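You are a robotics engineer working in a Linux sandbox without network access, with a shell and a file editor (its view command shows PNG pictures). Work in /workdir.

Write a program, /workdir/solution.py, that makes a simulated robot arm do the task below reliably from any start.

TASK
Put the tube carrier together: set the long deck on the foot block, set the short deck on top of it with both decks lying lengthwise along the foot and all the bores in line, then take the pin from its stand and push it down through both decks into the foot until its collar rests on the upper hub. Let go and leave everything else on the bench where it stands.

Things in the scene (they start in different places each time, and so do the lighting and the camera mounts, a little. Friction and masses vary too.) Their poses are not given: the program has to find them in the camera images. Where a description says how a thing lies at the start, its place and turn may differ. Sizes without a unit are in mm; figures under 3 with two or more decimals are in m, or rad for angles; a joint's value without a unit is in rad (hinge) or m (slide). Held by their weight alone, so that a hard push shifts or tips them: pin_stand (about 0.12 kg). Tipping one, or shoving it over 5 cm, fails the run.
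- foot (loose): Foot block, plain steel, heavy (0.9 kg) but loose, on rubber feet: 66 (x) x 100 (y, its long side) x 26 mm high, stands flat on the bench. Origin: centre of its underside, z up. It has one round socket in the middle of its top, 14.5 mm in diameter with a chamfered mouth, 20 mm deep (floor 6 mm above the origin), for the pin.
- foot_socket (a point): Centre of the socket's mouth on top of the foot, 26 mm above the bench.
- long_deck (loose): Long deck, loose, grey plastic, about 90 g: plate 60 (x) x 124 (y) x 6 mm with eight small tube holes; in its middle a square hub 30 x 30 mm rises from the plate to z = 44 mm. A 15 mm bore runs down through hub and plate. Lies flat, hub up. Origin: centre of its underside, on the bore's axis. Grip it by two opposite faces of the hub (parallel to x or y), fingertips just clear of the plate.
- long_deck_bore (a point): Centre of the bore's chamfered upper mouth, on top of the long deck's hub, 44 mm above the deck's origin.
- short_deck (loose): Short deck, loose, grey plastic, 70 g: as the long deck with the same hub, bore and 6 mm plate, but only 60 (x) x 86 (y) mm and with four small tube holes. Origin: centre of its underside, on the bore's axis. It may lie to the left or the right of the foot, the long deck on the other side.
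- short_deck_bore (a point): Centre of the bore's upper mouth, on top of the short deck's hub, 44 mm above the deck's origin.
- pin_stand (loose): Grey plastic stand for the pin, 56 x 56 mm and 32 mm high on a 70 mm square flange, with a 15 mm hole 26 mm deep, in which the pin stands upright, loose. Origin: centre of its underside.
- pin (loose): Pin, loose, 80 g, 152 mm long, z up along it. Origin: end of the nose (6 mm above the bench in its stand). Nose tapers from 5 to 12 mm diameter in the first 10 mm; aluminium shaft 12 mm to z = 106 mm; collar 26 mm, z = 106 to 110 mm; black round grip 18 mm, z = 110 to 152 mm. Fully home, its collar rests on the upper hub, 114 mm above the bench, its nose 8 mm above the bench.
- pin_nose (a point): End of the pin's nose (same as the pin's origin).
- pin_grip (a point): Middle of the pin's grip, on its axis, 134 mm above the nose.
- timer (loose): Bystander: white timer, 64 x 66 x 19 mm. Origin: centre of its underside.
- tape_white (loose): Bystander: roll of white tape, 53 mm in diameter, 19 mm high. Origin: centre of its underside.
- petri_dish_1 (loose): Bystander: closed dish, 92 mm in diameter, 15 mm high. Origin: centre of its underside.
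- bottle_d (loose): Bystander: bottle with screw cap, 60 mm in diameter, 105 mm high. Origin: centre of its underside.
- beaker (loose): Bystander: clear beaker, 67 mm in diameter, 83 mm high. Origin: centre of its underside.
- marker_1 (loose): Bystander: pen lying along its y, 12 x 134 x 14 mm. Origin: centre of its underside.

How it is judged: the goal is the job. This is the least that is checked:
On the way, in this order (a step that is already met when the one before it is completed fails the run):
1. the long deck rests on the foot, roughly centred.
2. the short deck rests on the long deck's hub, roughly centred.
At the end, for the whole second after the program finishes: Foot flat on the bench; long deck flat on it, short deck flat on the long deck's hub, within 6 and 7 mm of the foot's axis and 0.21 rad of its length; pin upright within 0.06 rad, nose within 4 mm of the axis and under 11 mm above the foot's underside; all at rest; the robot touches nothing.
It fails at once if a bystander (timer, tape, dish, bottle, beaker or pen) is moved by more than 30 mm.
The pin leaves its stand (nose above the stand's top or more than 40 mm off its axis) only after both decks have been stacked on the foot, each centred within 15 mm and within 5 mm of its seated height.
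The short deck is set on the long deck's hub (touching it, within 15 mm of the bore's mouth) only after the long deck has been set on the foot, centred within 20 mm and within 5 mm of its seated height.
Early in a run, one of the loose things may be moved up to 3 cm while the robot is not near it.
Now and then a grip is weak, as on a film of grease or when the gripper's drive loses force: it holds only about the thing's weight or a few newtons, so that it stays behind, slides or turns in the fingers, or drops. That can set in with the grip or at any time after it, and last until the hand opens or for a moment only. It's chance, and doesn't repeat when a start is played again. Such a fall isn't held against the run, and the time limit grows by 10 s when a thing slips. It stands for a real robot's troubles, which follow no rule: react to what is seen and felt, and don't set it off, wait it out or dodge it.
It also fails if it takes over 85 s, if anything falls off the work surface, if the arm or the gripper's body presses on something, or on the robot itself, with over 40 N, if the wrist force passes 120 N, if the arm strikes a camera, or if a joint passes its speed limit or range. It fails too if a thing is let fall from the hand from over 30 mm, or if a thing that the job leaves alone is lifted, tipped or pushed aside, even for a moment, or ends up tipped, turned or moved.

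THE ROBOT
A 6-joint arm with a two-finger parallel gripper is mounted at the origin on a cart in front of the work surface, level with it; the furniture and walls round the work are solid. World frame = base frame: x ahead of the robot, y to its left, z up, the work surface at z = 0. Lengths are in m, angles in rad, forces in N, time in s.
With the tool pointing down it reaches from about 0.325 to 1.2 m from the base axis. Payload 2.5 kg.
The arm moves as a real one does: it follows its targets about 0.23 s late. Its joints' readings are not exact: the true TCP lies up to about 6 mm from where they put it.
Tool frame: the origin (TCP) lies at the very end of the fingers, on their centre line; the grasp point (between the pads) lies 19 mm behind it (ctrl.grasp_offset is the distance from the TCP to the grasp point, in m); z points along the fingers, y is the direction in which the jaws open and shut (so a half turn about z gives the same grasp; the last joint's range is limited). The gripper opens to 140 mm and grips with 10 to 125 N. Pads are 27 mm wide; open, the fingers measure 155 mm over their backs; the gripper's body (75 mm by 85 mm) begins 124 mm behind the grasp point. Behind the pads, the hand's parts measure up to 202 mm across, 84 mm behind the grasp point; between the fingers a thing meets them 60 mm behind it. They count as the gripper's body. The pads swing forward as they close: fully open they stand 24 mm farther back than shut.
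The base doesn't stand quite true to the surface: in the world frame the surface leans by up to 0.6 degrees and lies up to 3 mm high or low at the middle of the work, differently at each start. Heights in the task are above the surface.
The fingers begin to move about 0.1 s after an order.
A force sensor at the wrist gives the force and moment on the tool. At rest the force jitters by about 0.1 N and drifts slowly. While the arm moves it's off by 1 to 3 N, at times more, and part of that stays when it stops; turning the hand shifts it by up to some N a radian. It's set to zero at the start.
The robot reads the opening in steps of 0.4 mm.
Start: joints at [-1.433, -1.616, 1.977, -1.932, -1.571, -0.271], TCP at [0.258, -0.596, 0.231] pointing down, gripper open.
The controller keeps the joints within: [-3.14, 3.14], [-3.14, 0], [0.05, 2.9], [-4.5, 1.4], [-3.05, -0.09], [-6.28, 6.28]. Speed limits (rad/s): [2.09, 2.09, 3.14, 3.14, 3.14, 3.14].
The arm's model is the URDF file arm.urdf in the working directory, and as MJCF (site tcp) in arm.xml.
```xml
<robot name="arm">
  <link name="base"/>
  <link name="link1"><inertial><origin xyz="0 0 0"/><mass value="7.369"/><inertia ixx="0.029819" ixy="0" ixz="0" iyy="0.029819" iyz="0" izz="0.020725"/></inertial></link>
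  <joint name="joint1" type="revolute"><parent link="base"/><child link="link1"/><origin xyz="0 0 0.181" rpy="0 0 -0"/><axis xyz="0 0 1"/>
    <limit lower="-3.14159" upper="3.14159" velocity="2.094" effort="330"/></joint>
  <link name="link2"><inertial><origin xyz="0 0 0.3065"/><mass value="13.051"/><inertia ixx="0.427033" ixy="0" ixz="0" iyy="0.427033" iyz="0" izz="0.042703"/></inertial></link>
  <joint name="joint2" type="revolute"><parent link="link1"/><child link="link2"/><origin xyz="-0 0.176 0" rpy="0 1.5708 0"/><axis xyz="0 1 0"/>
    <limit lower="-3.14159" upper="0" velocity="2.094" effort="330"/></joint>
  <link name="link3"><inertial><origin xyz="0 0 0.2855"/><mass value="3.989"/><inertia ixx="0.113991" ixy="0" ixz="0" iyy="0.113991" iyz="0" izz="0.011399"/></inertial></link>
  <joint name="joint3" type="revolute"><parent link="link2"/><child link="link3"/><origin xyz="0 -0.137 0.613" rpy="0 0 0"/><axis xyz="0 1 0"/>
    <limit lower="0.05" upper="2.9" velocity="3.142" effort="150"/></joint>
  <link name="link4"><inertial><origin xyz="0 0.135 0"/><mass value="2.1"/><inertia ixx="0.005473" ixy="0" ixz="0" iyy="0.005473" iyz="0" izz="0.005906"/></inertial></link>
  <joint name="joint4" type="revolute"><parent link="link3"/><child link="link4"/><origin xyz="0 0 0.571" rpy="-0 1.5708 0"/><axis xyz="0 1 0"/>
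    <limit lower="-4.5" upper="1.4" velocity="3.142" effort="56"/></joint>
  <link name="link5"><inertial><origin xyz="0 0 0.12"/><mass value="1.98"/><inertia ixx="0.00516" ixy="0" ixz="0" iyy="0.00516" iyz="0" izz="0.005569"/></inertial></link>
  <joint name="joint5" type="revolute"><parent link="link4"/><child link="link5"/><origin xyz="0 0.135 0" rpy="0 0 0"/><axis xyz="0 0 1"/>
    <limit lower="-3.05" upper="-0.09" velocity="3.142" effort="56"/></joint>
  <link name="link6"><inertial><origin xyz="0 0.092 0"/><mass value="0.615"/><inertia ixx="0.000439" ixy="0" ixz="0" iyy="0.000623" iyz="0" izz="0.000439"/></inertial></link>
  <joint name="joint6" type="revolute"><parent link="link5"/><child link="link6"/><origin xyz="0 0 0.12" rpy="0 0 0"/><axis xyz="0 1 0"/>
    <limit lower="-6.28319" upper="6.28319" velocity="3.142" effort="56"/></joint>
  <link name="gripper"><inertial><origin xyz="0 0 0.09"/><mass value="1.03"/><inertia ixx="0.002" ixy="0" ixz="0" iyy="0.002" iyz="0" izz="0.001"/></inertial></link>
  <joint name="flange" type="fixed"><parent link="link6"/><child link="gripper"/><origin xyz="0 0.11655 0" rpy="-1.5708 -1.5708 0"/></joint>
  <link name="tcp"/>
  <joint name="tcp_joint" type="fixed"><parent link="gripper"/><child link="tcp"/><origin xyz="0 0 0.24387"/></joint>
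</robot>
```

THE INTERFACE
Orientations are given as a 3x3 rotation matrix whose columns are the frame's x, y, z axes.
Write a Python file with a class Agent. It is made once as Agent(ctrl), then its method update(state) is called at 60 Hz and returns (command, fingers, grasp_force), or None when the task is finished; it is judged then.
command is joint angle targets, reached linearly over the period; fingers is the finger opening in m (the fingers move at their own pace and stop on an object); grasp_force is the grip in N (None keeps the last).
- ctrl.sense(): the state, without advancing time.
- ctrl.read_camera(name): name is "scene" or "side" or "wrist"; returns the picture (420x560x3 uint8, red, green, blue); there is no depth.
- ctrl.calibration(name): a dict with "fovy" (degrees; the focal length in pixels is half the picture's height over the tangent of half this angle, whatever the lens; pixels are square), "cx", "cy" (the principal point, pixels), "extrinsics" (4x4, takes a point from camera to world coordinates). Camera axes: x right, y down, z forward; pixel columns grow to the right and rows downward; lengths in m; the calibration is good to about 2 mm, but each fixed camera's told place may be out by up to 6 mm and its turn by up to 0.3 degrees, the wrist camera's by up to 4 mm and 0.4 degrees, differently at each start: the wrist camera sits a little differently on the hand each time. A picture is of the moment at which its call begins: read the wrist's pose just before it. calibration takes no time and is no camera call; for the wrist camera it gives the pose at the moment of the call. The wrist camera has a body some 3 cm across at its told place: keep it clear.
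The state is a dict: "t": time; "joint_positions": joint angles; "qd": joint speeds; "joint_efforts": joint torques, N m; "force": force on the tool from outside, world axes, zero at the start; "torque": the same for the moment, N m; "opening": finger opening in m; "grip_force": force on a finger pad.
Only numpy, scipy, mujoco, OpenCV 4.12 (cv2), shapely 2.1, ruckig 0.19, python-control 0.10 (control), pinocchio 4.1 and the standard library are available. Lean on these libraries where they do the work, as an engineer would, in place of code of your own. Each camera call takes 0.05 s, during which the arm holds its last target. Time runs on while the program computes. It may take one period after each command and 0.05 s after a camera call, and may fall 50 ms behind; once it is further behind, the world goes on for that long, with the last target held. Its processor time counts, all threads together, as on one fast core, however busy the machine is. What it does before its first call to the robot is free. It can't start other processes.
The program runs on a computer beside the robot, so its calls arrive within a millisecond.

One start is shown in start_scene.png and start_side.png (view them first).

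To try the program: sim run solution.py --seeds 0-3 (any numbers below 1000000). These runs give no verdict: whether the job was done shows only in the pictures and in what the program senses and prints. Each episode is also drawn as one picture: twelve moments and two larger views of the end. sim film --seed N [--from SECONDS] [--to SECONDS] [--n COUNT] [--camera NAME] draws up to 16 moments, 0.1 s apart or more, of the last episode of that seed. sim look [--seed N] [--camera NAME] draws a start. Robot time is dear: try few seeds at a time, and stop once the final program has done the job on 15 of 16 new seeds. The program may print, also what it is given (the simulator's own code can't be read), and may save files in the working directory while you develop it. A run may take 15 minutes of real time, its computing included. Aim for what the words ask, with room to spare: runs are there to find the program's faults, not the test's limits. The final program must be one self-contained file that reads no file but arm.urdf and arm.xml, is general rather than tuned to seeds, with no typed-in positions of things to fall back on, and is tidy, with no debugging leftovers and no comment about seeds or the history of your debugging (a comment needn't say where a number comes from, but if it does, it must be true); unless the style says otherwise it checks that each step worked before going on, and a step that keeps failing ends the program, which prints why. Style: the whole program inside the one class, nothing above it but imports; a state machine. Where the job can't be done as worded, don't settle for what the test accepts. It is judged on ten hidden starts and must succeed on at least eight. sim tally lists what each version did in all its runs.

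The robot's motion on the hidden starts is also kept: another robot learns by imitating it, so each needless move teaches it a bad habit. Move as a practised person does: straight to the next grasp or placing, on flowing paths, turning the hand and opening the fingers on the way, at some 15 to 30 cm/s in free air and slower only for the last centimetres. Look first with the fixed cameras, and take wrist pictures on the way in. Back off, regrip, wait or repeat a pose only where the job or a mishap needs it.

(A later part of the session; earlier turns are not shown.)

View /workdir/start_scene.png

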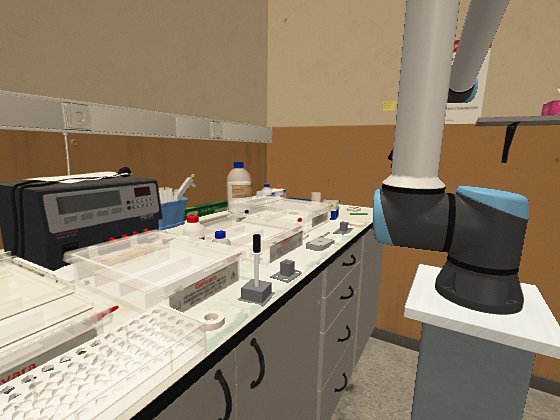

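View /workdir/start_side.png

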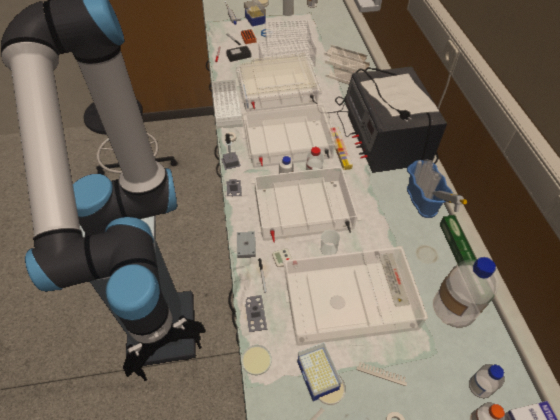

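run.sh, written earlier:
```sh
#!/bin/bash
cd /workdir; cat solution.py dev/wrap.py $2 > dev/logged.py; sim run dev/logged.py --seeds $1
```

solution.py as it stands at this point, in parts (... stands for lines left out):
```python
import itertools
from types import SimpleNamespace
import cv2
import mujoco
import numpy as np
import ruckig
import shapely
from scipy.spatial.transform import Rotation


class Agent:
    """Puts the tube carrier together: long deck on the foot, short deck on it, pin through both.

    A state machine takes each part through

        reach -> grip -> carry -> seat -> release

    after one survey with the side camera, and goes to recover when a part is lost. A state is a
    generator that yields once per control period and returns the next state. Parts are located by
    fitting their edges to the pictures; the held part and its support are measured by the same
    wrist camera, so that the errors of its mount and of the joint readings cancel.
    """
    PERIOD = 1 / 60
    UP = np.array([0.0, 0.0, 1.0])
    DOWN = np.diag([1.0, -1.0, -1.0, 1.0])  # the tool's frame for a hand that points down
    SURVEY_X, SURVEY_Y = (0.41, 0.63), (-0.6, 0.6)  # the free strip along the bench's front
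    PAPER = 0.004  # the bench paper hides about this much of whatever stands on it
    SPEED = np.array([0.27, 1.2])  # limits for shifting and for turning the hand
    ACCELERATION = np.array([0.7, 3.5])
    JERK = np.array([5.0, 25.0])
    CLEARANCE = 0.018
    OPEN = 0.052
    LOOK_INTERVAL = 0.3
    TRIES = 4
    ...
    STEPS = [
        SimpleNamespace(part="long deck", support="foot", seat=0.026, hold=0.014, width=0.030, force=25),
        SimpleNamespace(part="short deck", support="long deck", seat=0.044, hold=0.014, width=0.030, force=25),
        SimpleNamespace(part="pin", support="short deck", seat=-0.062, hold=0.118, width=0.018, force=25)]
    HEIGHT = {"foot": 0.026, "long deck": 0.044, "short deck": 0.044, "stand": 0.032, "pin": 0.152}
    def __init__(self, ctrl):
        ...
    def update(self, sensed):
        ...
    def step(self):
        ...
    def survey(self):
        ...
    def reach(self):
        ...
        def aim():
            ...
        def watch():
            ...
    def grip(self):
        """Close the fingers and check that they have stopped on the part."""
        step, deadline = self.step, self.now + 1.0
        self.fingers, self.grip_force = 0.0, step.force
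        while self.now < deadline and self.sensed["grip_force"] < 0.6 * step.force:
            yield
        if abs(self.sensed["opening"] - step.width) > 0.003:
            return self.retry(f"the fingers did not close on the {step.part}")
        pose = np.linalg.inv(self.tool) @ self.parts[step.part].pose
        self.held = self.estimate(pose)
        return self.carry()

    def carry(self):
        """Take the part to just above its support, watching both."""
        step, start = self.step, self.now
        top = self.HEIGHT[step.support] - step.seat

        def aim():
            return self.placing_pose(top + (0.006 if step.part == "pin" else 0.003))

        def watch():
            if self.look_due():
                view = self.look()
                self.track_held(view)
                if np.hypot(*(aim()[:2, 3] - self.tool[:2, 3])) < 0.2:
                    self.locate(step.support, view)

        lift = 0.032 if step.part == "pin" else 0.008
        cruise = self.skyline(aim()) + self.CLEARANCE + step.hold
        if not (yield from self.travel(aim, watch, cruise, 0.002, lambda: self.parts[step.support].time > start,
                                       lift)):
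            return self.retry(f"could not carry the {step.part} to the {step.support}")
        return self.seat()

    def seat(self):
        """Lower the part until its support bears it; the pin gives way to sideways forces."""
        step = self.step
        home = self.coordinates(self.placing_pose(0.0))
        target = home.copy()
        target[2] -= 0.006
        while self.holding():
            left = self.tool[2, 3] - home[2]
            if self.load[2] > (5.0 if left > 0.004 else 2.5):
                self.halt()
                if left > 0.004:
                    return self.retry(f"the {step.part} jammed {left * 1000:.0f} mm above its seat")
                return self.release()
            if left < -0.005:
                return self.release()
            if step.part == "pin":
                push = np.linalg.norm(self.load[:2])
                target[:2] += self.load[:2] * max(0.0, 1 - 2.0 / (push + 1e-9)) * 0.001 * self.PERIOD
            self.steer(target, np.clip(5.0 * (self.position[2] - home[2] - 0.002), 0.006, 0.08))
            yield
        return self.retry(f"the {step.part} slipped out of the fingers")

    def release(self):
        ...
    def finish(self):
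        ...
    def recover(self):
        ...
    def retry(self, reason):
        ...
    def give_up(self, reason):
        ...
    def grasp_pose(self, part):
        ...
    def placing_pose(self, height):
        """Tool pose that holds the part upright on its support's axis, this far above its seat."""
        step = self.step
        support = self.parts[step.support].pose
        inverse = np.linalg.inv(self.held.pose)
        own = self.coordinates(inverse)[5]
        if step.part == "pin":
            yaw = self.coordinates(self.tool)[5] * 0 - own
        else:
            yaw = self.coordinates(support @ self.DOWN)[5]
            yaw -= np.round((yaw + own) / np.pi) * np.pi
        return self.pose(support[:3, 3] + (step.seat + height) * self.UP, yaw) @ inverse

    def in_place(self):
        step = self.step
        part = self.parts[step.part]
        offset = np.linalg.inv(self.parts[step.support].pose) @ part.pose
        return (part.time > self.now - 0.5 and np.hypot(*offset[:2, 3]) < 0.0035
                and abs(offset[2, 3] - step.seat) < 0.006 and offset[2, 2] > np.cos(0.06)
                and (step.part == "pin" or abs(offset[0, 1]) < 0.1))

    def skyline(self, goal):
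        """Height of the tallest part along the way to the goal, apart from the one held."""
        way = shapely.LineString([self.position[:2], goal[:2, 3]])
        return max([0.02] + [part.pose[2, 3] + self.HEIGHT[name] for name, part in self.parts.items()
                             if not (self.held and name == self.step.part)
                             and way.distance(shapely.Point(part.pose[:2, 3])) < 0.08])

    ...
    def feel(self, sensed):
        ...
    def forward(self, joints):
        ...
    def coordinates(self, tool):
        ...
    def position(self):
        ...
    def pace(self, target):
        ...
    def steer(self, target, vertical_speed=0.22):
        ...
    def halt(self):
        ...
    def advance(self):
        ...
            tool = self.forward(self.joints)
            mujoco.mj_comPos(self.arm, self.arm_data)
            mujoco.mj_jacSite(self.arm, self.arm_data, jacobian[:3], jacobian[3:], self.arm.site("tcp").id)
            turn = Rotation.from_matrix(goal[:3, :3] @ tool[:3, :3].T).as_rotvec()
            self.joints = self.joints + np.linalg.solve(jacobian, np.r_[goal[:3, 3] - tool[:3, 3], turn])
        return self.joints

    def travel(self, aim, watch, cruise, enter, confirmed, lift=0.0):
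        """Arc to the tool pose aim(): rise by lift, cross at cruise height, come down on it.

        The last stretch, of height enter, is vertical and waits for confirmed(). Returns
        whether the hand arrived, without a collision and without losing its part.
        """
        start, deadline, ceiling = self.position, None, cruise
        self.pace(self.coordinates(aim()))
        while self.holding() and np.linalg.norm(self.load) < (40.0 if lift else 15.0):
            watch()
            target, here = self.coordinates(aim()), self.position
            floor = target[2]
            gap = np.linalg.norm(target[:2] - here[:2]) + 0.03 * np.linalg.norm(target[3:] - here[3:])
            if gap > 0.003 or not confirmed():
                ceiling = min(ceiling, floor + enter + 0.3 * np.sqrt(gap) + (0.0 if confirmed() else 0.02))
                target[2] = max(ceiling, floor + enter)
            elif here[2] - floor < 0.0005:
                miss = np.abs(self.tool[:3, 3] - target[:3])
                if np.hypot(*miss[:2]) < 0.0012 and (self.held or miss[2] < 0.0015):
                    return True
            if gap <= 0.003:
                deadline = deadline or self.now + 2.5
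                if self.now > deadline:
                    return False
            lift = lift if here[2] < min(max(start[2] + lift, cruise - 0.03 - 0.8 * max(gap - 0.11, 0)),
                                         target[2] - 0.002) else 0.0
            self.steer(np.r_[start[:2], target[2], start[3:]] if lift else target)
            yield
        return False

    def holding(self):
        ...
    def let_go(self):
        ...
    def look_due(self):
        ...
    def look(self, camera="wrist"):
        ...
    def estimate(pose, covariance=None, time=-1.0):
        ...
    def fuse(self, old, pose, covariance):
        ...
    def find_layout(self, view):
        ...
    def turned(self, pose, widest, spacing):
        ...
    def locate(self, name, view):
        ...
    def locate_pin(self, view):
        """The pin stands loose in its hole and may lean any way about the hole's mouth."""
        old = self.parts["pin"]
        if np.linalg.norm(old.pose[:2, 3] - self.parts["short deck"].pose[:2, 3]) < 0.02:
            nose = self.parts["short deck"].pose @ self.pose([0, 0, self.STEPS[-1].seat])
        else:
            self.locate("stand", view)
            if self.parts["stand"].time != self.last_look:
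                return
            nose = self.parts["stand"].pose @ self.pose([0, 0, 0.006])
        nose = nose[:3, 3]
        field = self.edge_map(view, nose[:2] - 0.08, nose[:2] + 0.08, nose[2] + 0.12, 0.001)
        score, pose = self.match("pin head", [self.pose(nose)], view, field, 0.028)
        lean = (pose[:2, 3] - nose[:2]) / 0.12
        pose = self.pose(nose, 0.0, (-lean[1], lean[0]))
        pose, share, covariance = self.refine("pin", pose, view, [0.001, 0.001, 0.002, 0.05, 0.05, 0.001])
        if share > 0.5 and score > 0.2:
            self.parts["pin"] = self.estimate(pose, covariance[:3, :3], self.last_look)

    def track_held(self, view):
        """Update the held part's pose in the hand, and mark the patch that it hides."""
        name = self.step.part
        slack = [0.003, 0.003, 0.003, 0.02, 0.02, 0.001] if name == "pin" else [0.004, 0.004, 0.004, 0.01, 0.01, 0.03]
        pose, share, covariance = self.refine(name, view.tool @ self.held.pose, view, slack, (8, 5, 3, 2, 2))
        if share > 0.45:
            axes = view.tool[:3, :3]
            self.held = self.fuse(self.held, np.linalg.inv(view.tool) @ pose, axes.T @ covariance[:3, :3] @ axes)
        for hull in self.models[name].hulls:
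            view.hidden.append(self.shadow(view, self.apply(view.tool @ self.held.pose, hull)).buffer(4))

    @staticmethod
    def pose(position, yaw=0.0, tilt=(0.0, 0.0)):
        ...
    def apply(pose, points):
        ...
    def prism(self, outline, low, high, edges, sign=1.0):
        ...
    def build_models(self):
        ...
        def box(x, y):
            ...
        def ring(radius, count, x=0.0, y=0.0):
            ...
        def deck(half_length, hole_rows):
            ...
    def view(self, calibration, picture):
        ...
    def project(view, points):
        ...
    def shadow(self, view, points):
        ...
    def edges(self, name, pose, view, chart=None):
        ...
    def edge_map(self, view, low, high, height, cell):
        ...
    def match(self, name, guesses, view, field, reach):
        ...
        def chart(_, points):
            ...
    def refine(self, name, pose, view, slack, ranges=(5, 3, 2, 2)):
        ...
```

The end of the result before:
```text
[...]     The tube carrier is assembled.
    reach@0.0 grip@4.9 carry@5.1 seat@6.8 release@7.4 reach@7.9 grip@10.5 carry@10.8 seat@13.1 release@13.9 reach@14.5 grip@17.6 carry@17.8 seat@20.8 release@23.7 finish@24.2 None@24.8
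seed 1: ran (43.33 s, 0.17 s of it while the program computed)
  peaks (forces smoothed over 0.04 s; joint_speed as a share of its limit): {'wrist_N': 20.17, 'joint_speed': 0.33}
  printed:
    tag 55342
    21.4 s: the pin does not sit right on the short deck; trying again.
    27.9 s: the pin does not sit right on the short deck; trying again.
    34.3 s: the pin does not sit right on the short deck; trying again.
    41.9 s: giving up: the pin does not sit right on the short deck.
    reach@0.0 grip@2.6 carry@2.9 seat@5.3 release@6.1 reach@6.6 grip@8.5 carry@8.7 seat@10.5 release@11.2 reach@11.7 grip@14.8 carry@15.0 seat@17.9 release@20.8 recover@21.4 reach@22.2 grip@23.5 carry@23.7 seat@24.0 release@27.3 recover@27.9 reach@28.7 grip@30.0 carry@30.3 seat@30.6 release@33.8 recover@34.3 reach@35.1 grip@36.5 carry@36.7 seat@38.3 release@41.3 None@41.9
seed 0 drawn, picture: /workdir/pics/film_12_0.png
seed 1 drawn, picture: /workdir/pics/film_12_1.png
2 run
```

```bash
cd /workdir; python dev/show.py 55342 0 23
```

View /tmp/b.png

View /tmp/a.png

View /workdir/pics/film_12_0.png

```text
1.1 | long deck 0.93 [ 532.9 -427.     3.9] [-0.   0.1  2.9] 
1.4 | long deck 0.94 [ 532.4 -427.4    4.2] [-0.1  0.1  2.8] 
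1.7 | long deck 0.93 [ 532.3 -427.8    4.4] [-0.1  0.1  2.8] 
2.0 | long deck 0.88 [ 532.3 -427.8    4.2] [-0.1  0.2  2.8] 
2.3 | long deck 0.87 [ 532.4 -427.9    4.3] [-0.2  0.2  3. ] 
2.9 | H:long deck 1.00 [ -0.1   1.8 -14.6] [0.1 0.  0.1] 
3.2 | H:long deck 1.00 [ -0.    1.8 -15. ] [-0.  -0.2  0.3] 
3.5 | H:long deck 1.00 [ -0.1   1.8 -14.5] [-0.   0.   0.1] 
3.8 | H:long deck 1.00 [ -0.1   1.9 -14.4] [0.  0.1 0.1] 
4.1 | H:long deck 1.00 [ -0.1   1.8 -14.4] [0.  0.1 0.1] 
4.4 | H:long deck 0.96 [ -0.1   1.8 -14.4] [-0.   0.1  0.1] | foot 0.91 [489.  -41.    3.9] [-0.   0.   0.4] 
4.7 | H:long deck 0.91 [ -0.1   1.9 -14.4] [0.  0.2 0.1] | foot 0.98 [489.4 -40.9   4.5] [-0.   0.   0.3] 
5.0 | H:long deck 1.00 [ -0.1   1.8 -14.5] [-0.   0.1  0.2] | foot 1.00 [489.6 -40.7   4.2] [-0.   0.1  0.3] 
5.3 | H:long deck 1.00 [ -0.    1.8 -14.5] [-0.   0.1  0.2] | foot 1.00 [489.7 -40.7   4.4] [-0.   0.1  0.2] 
6.6 | long deck 0.89 [489.8 -40.7  30.2] [-0.   0.1  0.1] 
7.0 | short deck 0.94 [481.8  91.4   3.8] [ -0.    0.1 -12.8] 
7.3 | short deck 0.95 [482.2  91.8   3.8] [ -0.1   0.1 -12.9] 
7.6 | short deck 0.94 [482.6  92.2   3.9] [ -0.1   0.1 -12.7] 
7.9 | short deck 0.89 [482.7  92.2   4. ] [ -0.1   0.1 -12.6] 
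8.7 | H:short deck 1.00 [  0.3   1.8 -14.2] [-0.   0.1  0.5] | long deck 0.93 [490.7 -39.8  29.9] [-0.   0.1  0.3] 
9.0 | H:short deck 0.94 [  0.4   1.8 -14.2] [-0.  -0.1  0.3] | long deck 0.93 [490.7 -39.8  29.9] [-0.   0.2  0.3] 
9.3 | H:short deck 1.00 [  0.3   1.8 -13.9] [-0.   0.1  0.4] | long deck 0.83 [490.6 -39.6  30.5] [-0.   0.2  0.2] 
9.6 | H:short deck 0.91 [  0.3   1.8 -14. ] [-0.   0.1  0.5] | long deck 0.88 [490.3 -39.7  30.8] [-0.   0.3  0.1] 
9.9 | H:short deck 0.82 [  0.4   1.7 -13.8] [-0.1  0.1  0.5] | long deck 0.93 [489.8 -40.3  29.9] [-0.   0.3  0.1] 
10.2 | H:short deck 0.81 [  0.6   2.  -12.9] [0.  0.2 0.3] | long deck 1.00 [489.7 -40.7  30.2] [-0.   0.3  0.2] 
11.7 | short deck 0.76 [490.1 -40.6  74.6] [-0.   0.   0.3] 
13.1 | stand 0.95 [485.7 390.6   3.8] [  0.    0.  -10.6] | pin 0.61 [485.4 390.6   9.9] [-4.5  2.  -0. ] 
13.4 | stand 0.96 [485.8 390.9   3.8] [  0.    0.  -10.6] | pin 0.55 [485.3 391.2   9.9] [-4.2  2.1 -0. ] 
13.7 | stand 0.76 [485.6 391.2   3.8] [  0.    0.  -10.7] | pin 0.68 [485.7 391.1   9.2] [-4.   1.7 -0. ] 
14.0 | stand 0.77 [485.7 391.4   4.1] [  0.    0.  -10.7] | pin 0.65 [485.4 391.5   8.8] [-3.6  2.4  0. ] 
14.3 | stand 0.64 [485.9 391.2   4.9] [  0.    0.1 -10.6] | pin 0.68 [485.6 391.4   9.4] [-3.7  1.8  0. ] 
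15.0 | H:pin 0.71 [  -0.4    0.4 -118. ] [-0.4  0.3  0. ] 
15.3 | H:pin 0.66 [   0.4    0.9 -118. ] [-0.3 -0.1 -0. ] 
15.6 | H:pin 0.83 [  -0.     0.9 -118. ] [-0.3  0.1  0. ] 
15.9 | H:pin 0.91 [  -0.     0.9 -118. ] [-0.4  0.1  0. ] 
16.2 | H:pin 1.00 [  -0.2    0.8 -118.2] [-0.4  0.2  0. ] 
16.6 | H:pin 1.00 [  -0.5    0.8 -118.2] [-0.4  0.3  0. ] 
16.9 | H:pin 1.00 [  -0.6    0.8 -118.2] [-0.4  0.4  0. ] | short deck 0.80 [490.  -38.9  75.8] [0.  0.  0.4] 
17.2 | H:pin 1.00 [  -0.6    0.8 -118.2] [-0.4  0.3  0. ] | short deck 0.80 [490.1 -39.2  77.2] [0.  0.1 0.3] 
17.5 | H:pin 0.94 [  -0.2    0.8 -118. ] [-0.4  0.1  0. ] | short deck 0.76 [489.6 -40.1  74.3] [0.  0.1 0.1] 
17.8 | H:pin 0.66 [   0.     0.9 -118.1] [-0.4  0.  -0. ] | short deck 0.66 [489.4 -40.3  74. ] [0.  0.  0.1] 
21.4 | pin 0.48 [488.8 -40.2  11.4] [-0.  1. -0.] 
22.2 | pin 0.62 [489.1 -40.2  11.5] [-0.2  0.2 -0. ] 
22.5 | pin 0.62 [489.  -40.3  11.3] [-0.2  0.4 -0. ] 
22.8 | pin 0.63 [488.9 -40.2  11.3] [-0.1  0.5 -0. ]
```

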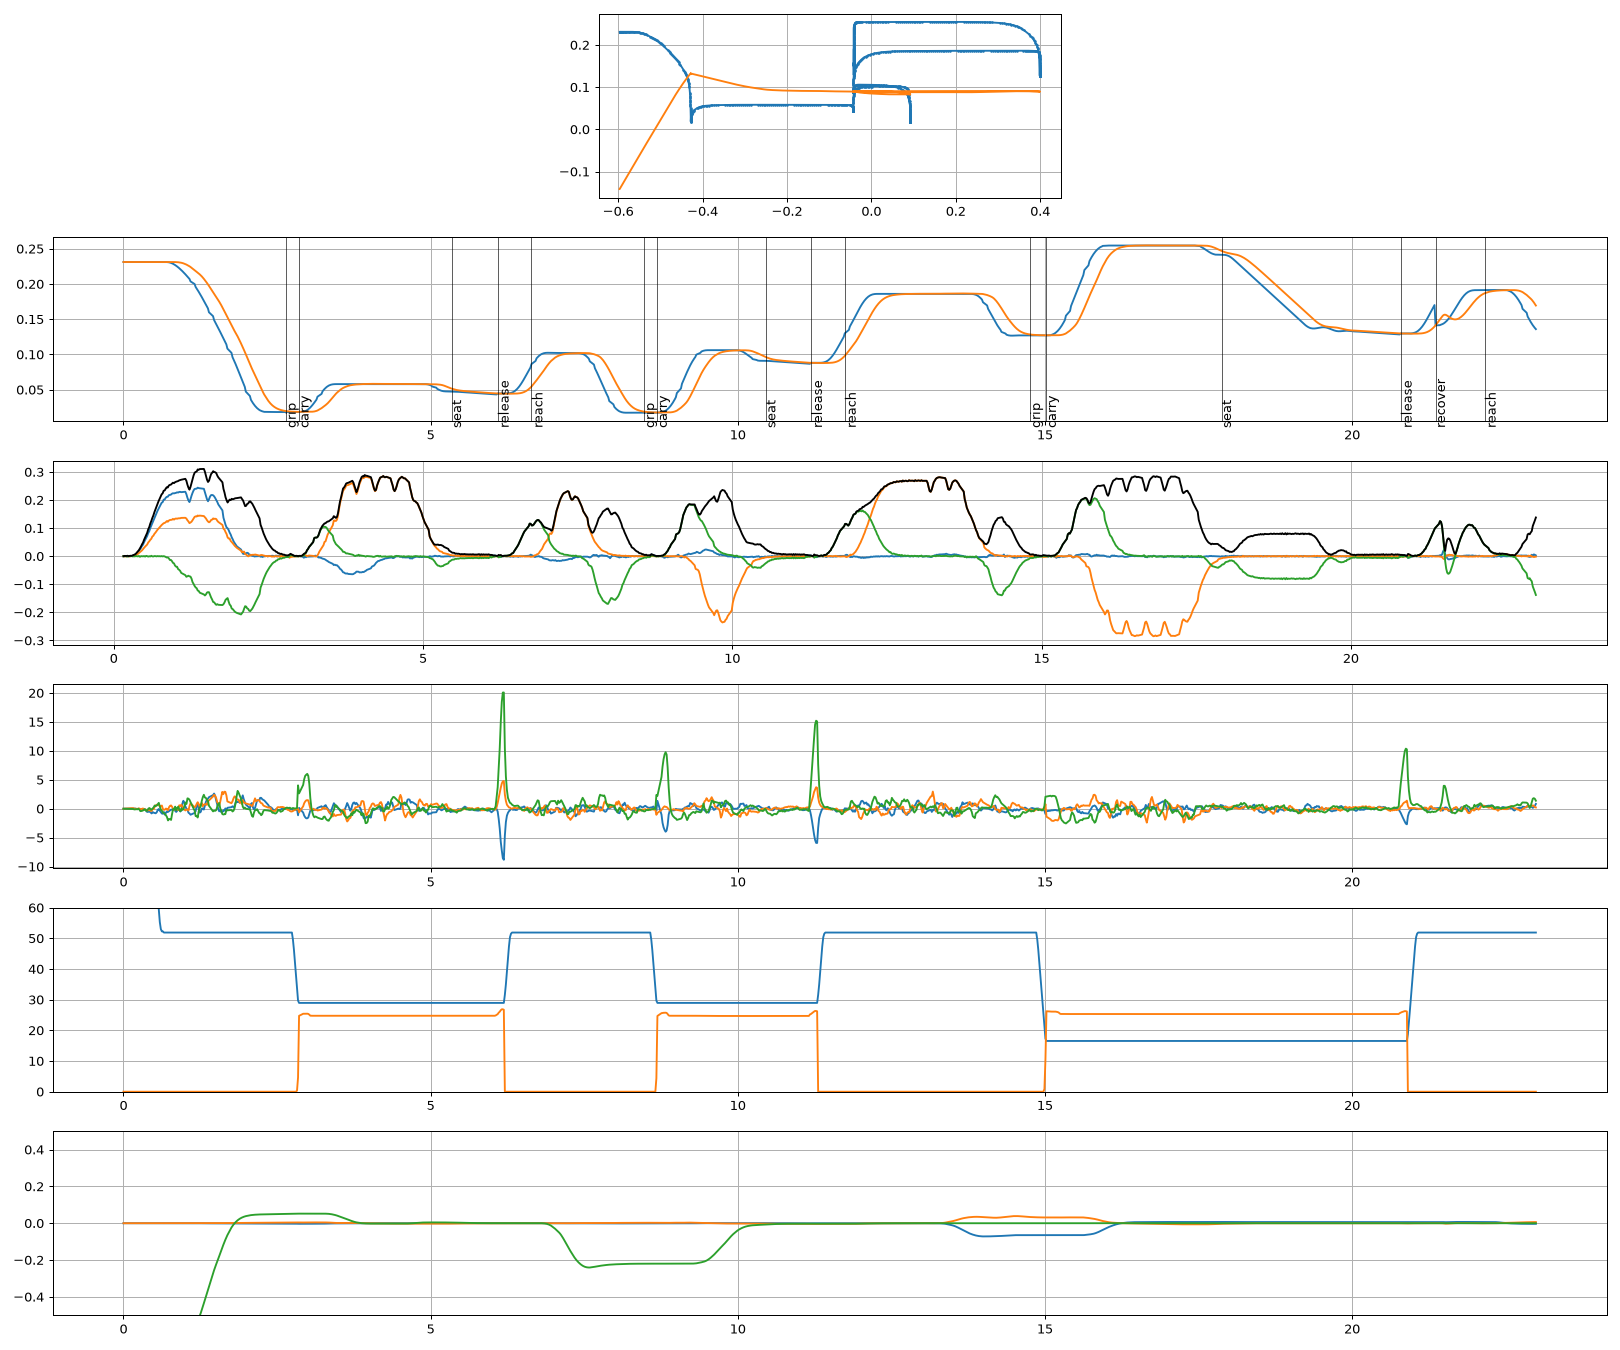

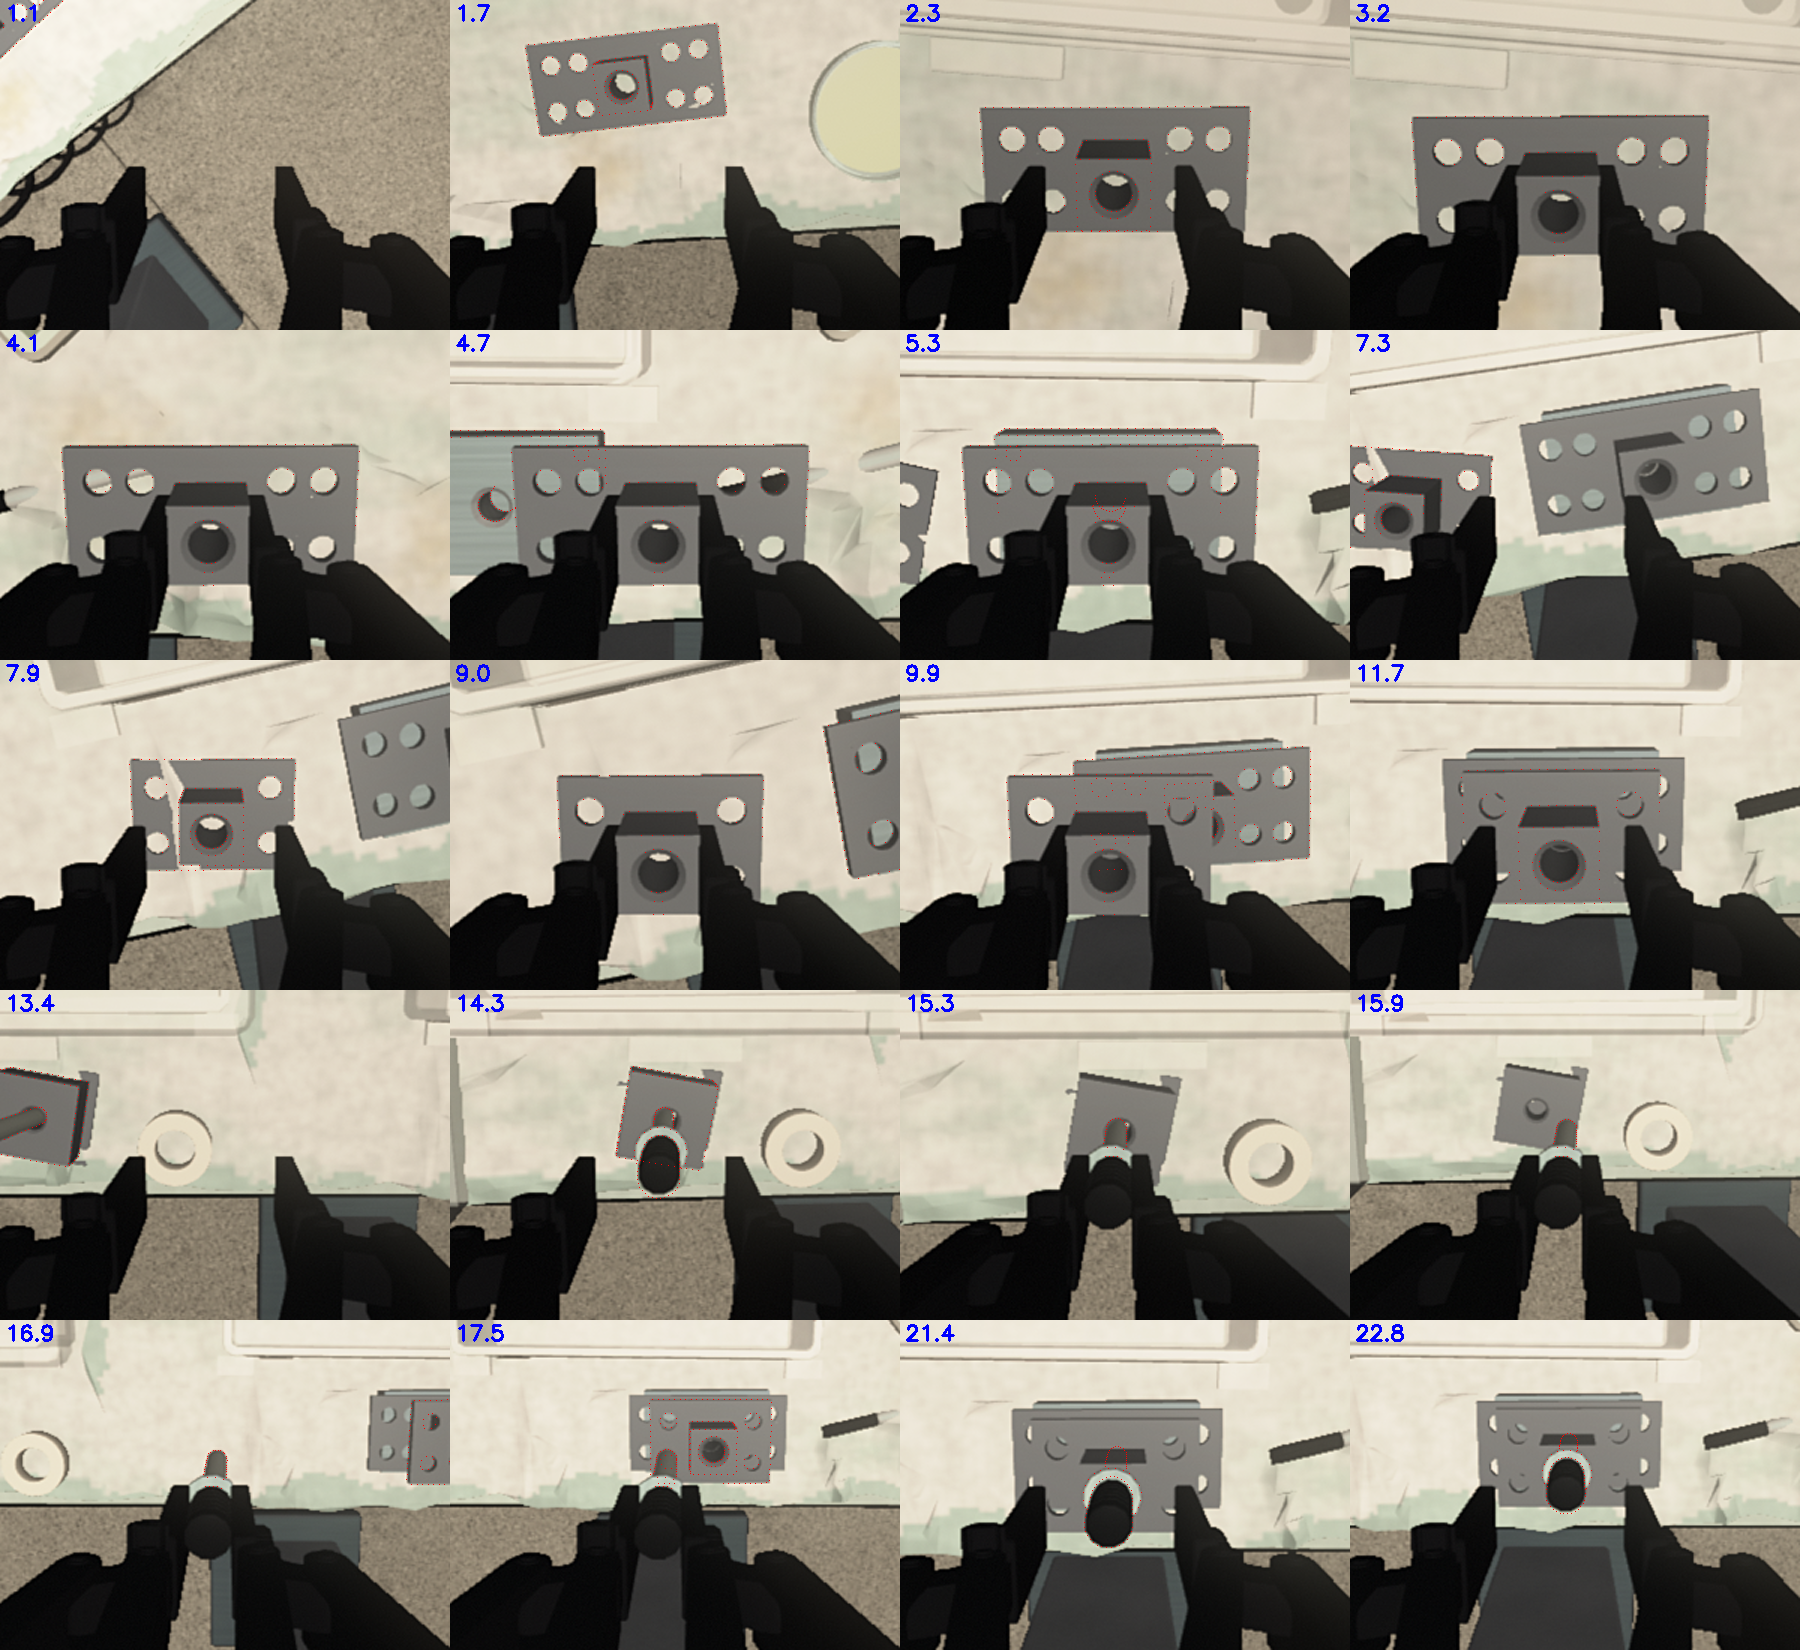

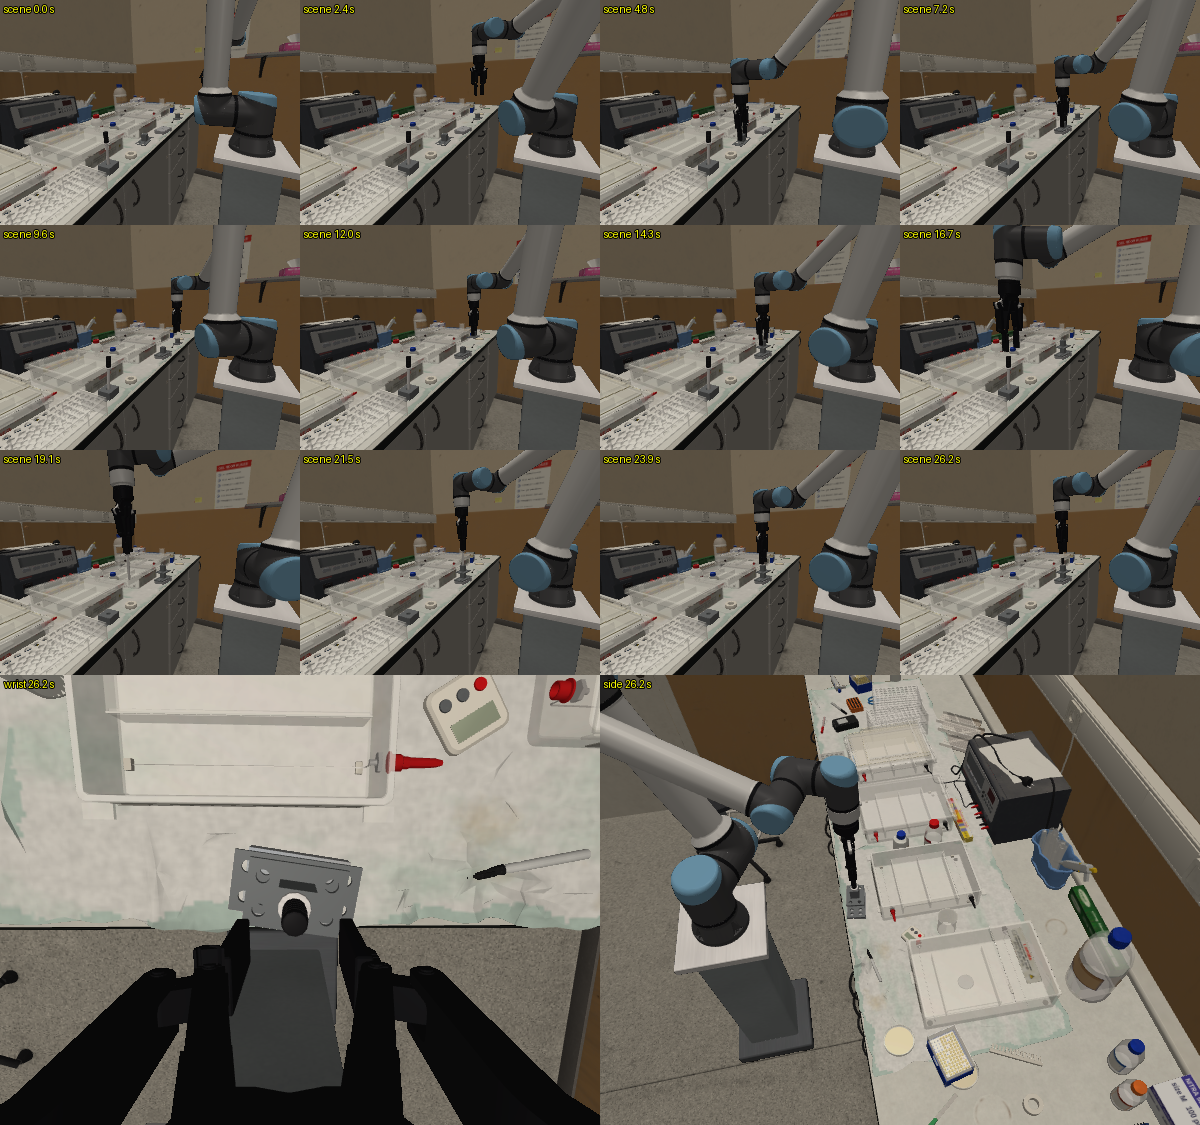

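```bash
cd /workdir; python - <<'E'
s=open('solution.py').read()
def rep(a,b):
    global s
    assert s.count(a)==1,(a,s.count(a)); s=s.replace(a,b)
def between(a,b,new):
    global s
    i=s.index(a); j=s.index(b,i); s=s[:i]+new+s[j:]
rep("reach -> grip -> carry","reach -> grip -> lift -> carry")
rep('''        return self.carry()

    def carry''','''        return self.lift()

    def lift(self):
        """Rise straight up, and see that the part comes along before going sideways."""
        step, start, gripped = self.step, self.position, self.held.pose[2, 3]
        target = start.copy()
        target[2] = self.carrying_height()
        self.steer(target)
        while self.holding() and self.tool[2, 3] < start[2] + (0.016 if step.part == "pin" else 0.007):
            yield
        if self.holding() and self.track_held(self.look()) and self.held.pose[2, 3] < gripped + 0.004:
            return self.carry()
        self.steer(start, 0.08)
        while self.holding() and self.load[2] < 3.0 and self.tool[2, 3] > start[2] + 0.002:
            yield
        return self.retry(f"the {step.part} did not come up with the hand")

    def carry''')
between('''        lift = 0.032 if''','''            return self.retry(f"could not carry''','''        if not (yield from self.travel(aim, watch, self.carrying_height(), 0.002,
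                                       lambda: self.parts[step.support].time > start)):
''')
rep('''    def skyline(self, goal):''','''    def carrying_height(self):
        return self.skyline(self.parts[self.step.support].pose) + self.CLEARANCE + self.held.pose[2, 3]

    def skyline(self, goal):''')
rep('''        target[2] -= 0.006
''','''        target[2] += 0.0015
        speed = 0.1
''')
between('''            self.steer(target, np.clip(5.0''','''            yield''','''            if self.position[2] < home[2] + 0.0018:
                target[2], speed = home[2] - 0.007, 0.007
            self.steer(target, speed)
''')
rep("confirmed, lift=0.0):","confirmed):")
rep("rise by lift, cross","rise, cross")
rep("start, deadline, ceiling = self.position, None, cruise","start, deadline, ceiling, rising = self.position, None, cruise, True")
rep("(40.0 if lift else 15.0)","15.0")
between("            lift = lift if here[2]","            yield\n        return False","""            rising = rising and here[2] < min(cruise - 0.022 - 0.8 * max(gap - 0.11, 0), target[2] - 0.002)
            self.steer(np.r_[start[:2], target[2], start[3:]] if rising else target)
""")
rep("yaw = self.coordinates(self.tool)[5] * 0 - own","yaw = -own")
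between('''        old = self.parts["pin"]
''','''        nose = nose[:3, 3]''','''        stack = self.parts["short deck"].pose
        if np.linalg.norm(self.parts["pin"].pose[:2, 3] - stack[:2, 3]) < 0.02:
            pose, share, covariance = self.refine("pin head", self.parts["pin"].pose, view,
                                                  [0.001, 0.001, 0.008, 0.005, 0.005, 0.001])
            if share > 0.5:
                self.parts["pin"] = self.estimate(pose, covariance[:3, :3], self.last_look)
            return
        self.locate("stand", view)
        if self.parts["stand"].time != self.last_look:
            return
        nose = self.parts["stand"].pose @ self.pose([0, 0, 0.006])
''')
between('''        slack = [0.003, 0.003''','''        for hull in self.models[name].hulls:
            view''','''        pads = self.pose([0, 0, -0.012])
        guesses = [view.tool @ self.pose([0, 0, slide]) @ pads @ self.pose([0, 0, 0], 0.0, (0.0, swing))
                   @ np.linalg.inv(pads) @ self.held.pose
                   for slide in np.arange(0, 0.025, 0.004) for swing in (0.0, -0.08, 0.08)]
        centre = view.tool[:3, 3]
        field = self.edge_map(view, centre[:2] - 0.085, centre[:2] + 0.085, centre[2], 0.001)
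        _, pose = self.match(name, guesses, view, field, 0.001 if self.held.time > 0 else [0.001, 0.005])
        slack = [0.002, 0.002, 0.003, 0.02, 0.02, 0.001 if name == "pin" else 0.03]
        pose, share, covariance = self.refine(name, pose, view, slack)
        if share > 0.45:
            axes = view.tool[:3, :3]
            self.held = self.fuse(self.held, np.linalg.inv(view.tool) @ pose, axes.T @ covariance[:3, :3] @ axes)
''')
rep('''hull)).buffer(4))
''','''hull)).buffer(4))
        return share > 0.45
''')
open('solution.py','w').write(s)
E
dev/run.sh 2-9
```

```text
seed 2: ran (33.3 s, 0.3 s of it while the program computed)
  peaks (forces smoothed over 0.04 s; joint_speed as a share of its limit): {'wrist_N': 34.48, 'joint_speed': 0.3}
  printed:
    tag 70732
    19.8 s: the pin jammed 39 mm above its seat; trying again.
    25.3 s: could not reach the pin; trying again.
    28.6 s: could not reach the pin; trying again.
    31.9 s: giving up: could not reach the pin.
    reach@0.0 grip@2.8 lift@3.0 carry@3.4 seat@5.3 release@5.8 reach@6.3 grip@8.3 lift@8.5 carry@8.9 seat@11.0 release@11.7 reach@12.2 grip@15.2 lift@15.4 carry@15.9 seat@18.7 recover@19.8 reach@20.7 recover@25.3 reach@26.1 recover@28.6 reach@29.4 None@31.9
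seed 3: ran (31.93 s, 0.32 s of it while the program computed)
  peaks (forces smoothed over 0.04 s; joint_speed as a share of its limit): {'wrist_N': 15.53, 'joint_speed': 0.29}
  printed:
    tag 31114
    18.7 s: the pin did not come up with the hand; trying again.
    23.8 s: the pin did not come up with the hand; trying again.
    27.2 s: could not reach the pin; trying again.
    30.5 s: giving up: could not reach the pin.
    reach@0.0 grip@2.6 lift@2.8 carry@3.2 seat@5.1 release@5.7 reach@6.3 grip@8.3 lift@8.5 carry@8.9 seat@11.0 release@11.7 reach@12.3 grip@15.8 lift@16.1 recover@18.7 reach@19.6 grip@20.9 lift@21.1 recover@23.8 reach@24.7 recover@27.2 reach@28.0 None@30.5
seed 4: ran (30.19 s, 0.19 s of it while the program computed)
  peaks (forces smoothed over 0.04 s; joint_speed as a share of its limit): {'wrist_N': 21.69, 'joint_speed': 0.3}
  printed:
    tag 22698
    18.8 s: the pin did not come up with the hand; trying again.
    The tube carrier is assembled.
    reach@0.0 grip@2.8 lift@3.0 carry@3.4 seat@5.3 release@5.9 reach@6.5 grip@8.9 lift@9.1 carry@9.5 seat@11.5 release@12.2 reach@12.7 grip@16.0 lift@16.3 recover@18.8 reach@19.8 grip@21.1 lift@21.3 carry@21.8 seat@24.9 release@27.7 finish@28.2 None@28.8
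seed 5: ran (36.73 s, 0.15 s of it while the program computed)
  peaks (forces smoothed over 0.04 s; joint_speed as a share of its limit): {'wrist_N': 14.2, 'joint_speed': 0.35}
  printed:
    tag 65592
    14.9 s: the short deck does not sit right on the long deck; trying again.
    25.3 s: the pin did not come up with the hand; trying again.
    28.8 s: could not reach the pin; trying again.
    32.1 s: could not reach the pin; trying again.
    35.4 s: giving up: could not reach the pin.
    reach@0.0 grip@4.5 lift@4.7 carry@5.1 seat@6.8 release@7.5 reach@8.0 grip@10.7 lift@10.9 carry@11.3 seat@13.8 release@14.4 recover@14.9 reach@15.8 grip@17.0 lift@17.2 carry@17.6 seat@18.2 release@19.2 reach@19.8 grip@22.5 lift@22.8 recover@25.3 reach@26.3 recover@28.8 reach@29.6 recover@32.1 reach@32.9 None@35.4
seed 6: ran (40.36 s, 0.38 s of it while the program computed)
  peaks (forces smoothed over 0.04 s; joint_speed as a share of its limit): {'wrist_N': 96.99, 'joint_speed': 0.36}
  printed:
    tag 90448
    21.8 s: the pin did not come up with the hand; trying again.
    26.9 s: the pin did not come up with the hand; trying again.
    31.9 s: the pin did not come up with the hand; trying again.
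    39.1 s: giving up: the pin jammed 41 mm above its seat.
    reach@0.0 grip@4.6 lift@4.8 carry@5.2 seat@7.3 release@7.9 reach@8.4 grip@10.9 lift@11.1 carry@11.5 seat@14.1 release@14.9 reach@15.4 grip@19.0 lift@19.2 recover@21.8 reach@22.7 grip@24.0 lift@24.3 recover@26.9 reach@27.8 grip@29.1 lift@29.4 recover@31.9 reach@32.9 grip@34.2 lift@34.4 carry@34.9 seat@38.0 None@39.1
seed 7: ran (33.46 s, 0.26 s of it while the program computed)
  peaks (forces smoothed over 0.04 s; joint_speed as a share of its limit): {'wrist_N': 38.23, 'joint_speed': 0.29}
  printed:
    tag 19925
    20.0 s: the pin jammed 48 mm above its seat; trying again.
    25.4 s: could not reach the pin; trying again.
    28.7 s: could not reach the pin; trying again.
    32.0 s: giving up: could not reach the pin.
    reach@0.0 grip@2.6 lift@2.9 carry@3.2 seat@5.9 release@6.5 reach@7.0 grip@9.0 lift@9.2 carry@9.6 seat@11.6 release@12.4 reach@13.0 grip@15.9 lift@16.1 carry@16.6 seat@19.0 recover@20.0 reach@20.9 recover@25.4 reach@26.2 recover@28.7 reach@29.5 None@32.0
seed 8: ran (37.28 s, 0.19 s of it while the program computed)
  peaks (forces smoothed over 0.04 s; joint_speed as a share of its limit): {'wrist_N': 14.21, 'joint_speed': 0.34}
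  printed:
    tag 91172
    20.1 s: the pin did not come up with the hand; trying again.
    25.1 s: the pin did not come up with the hand; trying again.
    30.8 s: the pin did not come up with the hand; trying again.
    35.9 s: giving up: the pin did not come up with the hand.
    reach@0.0 grip@4.3 lift@4.6 carry@5.0 seat@6.5 release@7.2 reach@7.8 grip@10.2 lift@10.4 carry@10.8 seat@13.1 release@13.8 reach@14.3 grip@17.3 lift@17.6 recover@20.1 reach@21.1 grip@22.3 lift@22.6 recover@25.1 reach@26.1 grip@28.0 lift@28.2 recover@30.8 reach@31.8 grip@33.1 lift@33.3 None@35.9
seed 9: ran (31.95 s, 0.25 s of it while the program computed)
  peaks (forces smoothed over 0.04 s; joint_speed as a share of its limit): {'wrist_N': 15.25, 'joint_speed': 0.33}
  printed:
    tag 34787
    20.5 s: the pin did not come up with the hand; trying again.
    24.0 s: could not reach the pin; trying again.
    27.3 s: could not reach the pin; trying again.
    30.6 s: giving up: could not reach the pin.
    reach@0.0 grip@4.3 lift@4.5 carry@5.0 seat@6.5 release@7.2 reach@7.7 grip@10.1 lift@10.3 carry@10.7 seat@13.2 release@14.0 reach@14.6 grip@17.7 lift@18.0 recover@20.5 reach@21.5 recover@24.0 reach@24.8 recover@27.3 reach@28.1 None@30.6
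seed 2 drawn, picture: /workdir/pics/film_20_2.png
seed 3 drawn, picture: /workdir/pics/film_20_3.png
seed 4 drawn, picture: /workdir/pics/film_20_4.png
seed 5 drawn, picture: /workdir/pics/film_20_5.png
seed 6 drawn, picture: /workdir/pics/film_20_6.png
seed 7 drawn, picture: /workdir/pics/film_20_7.png
seed 8 drawn, picture: /workdir/pics/film_20_8.png
seed 9 drawn, picture: /workdir/pics/film_20_9.png
8 run
```

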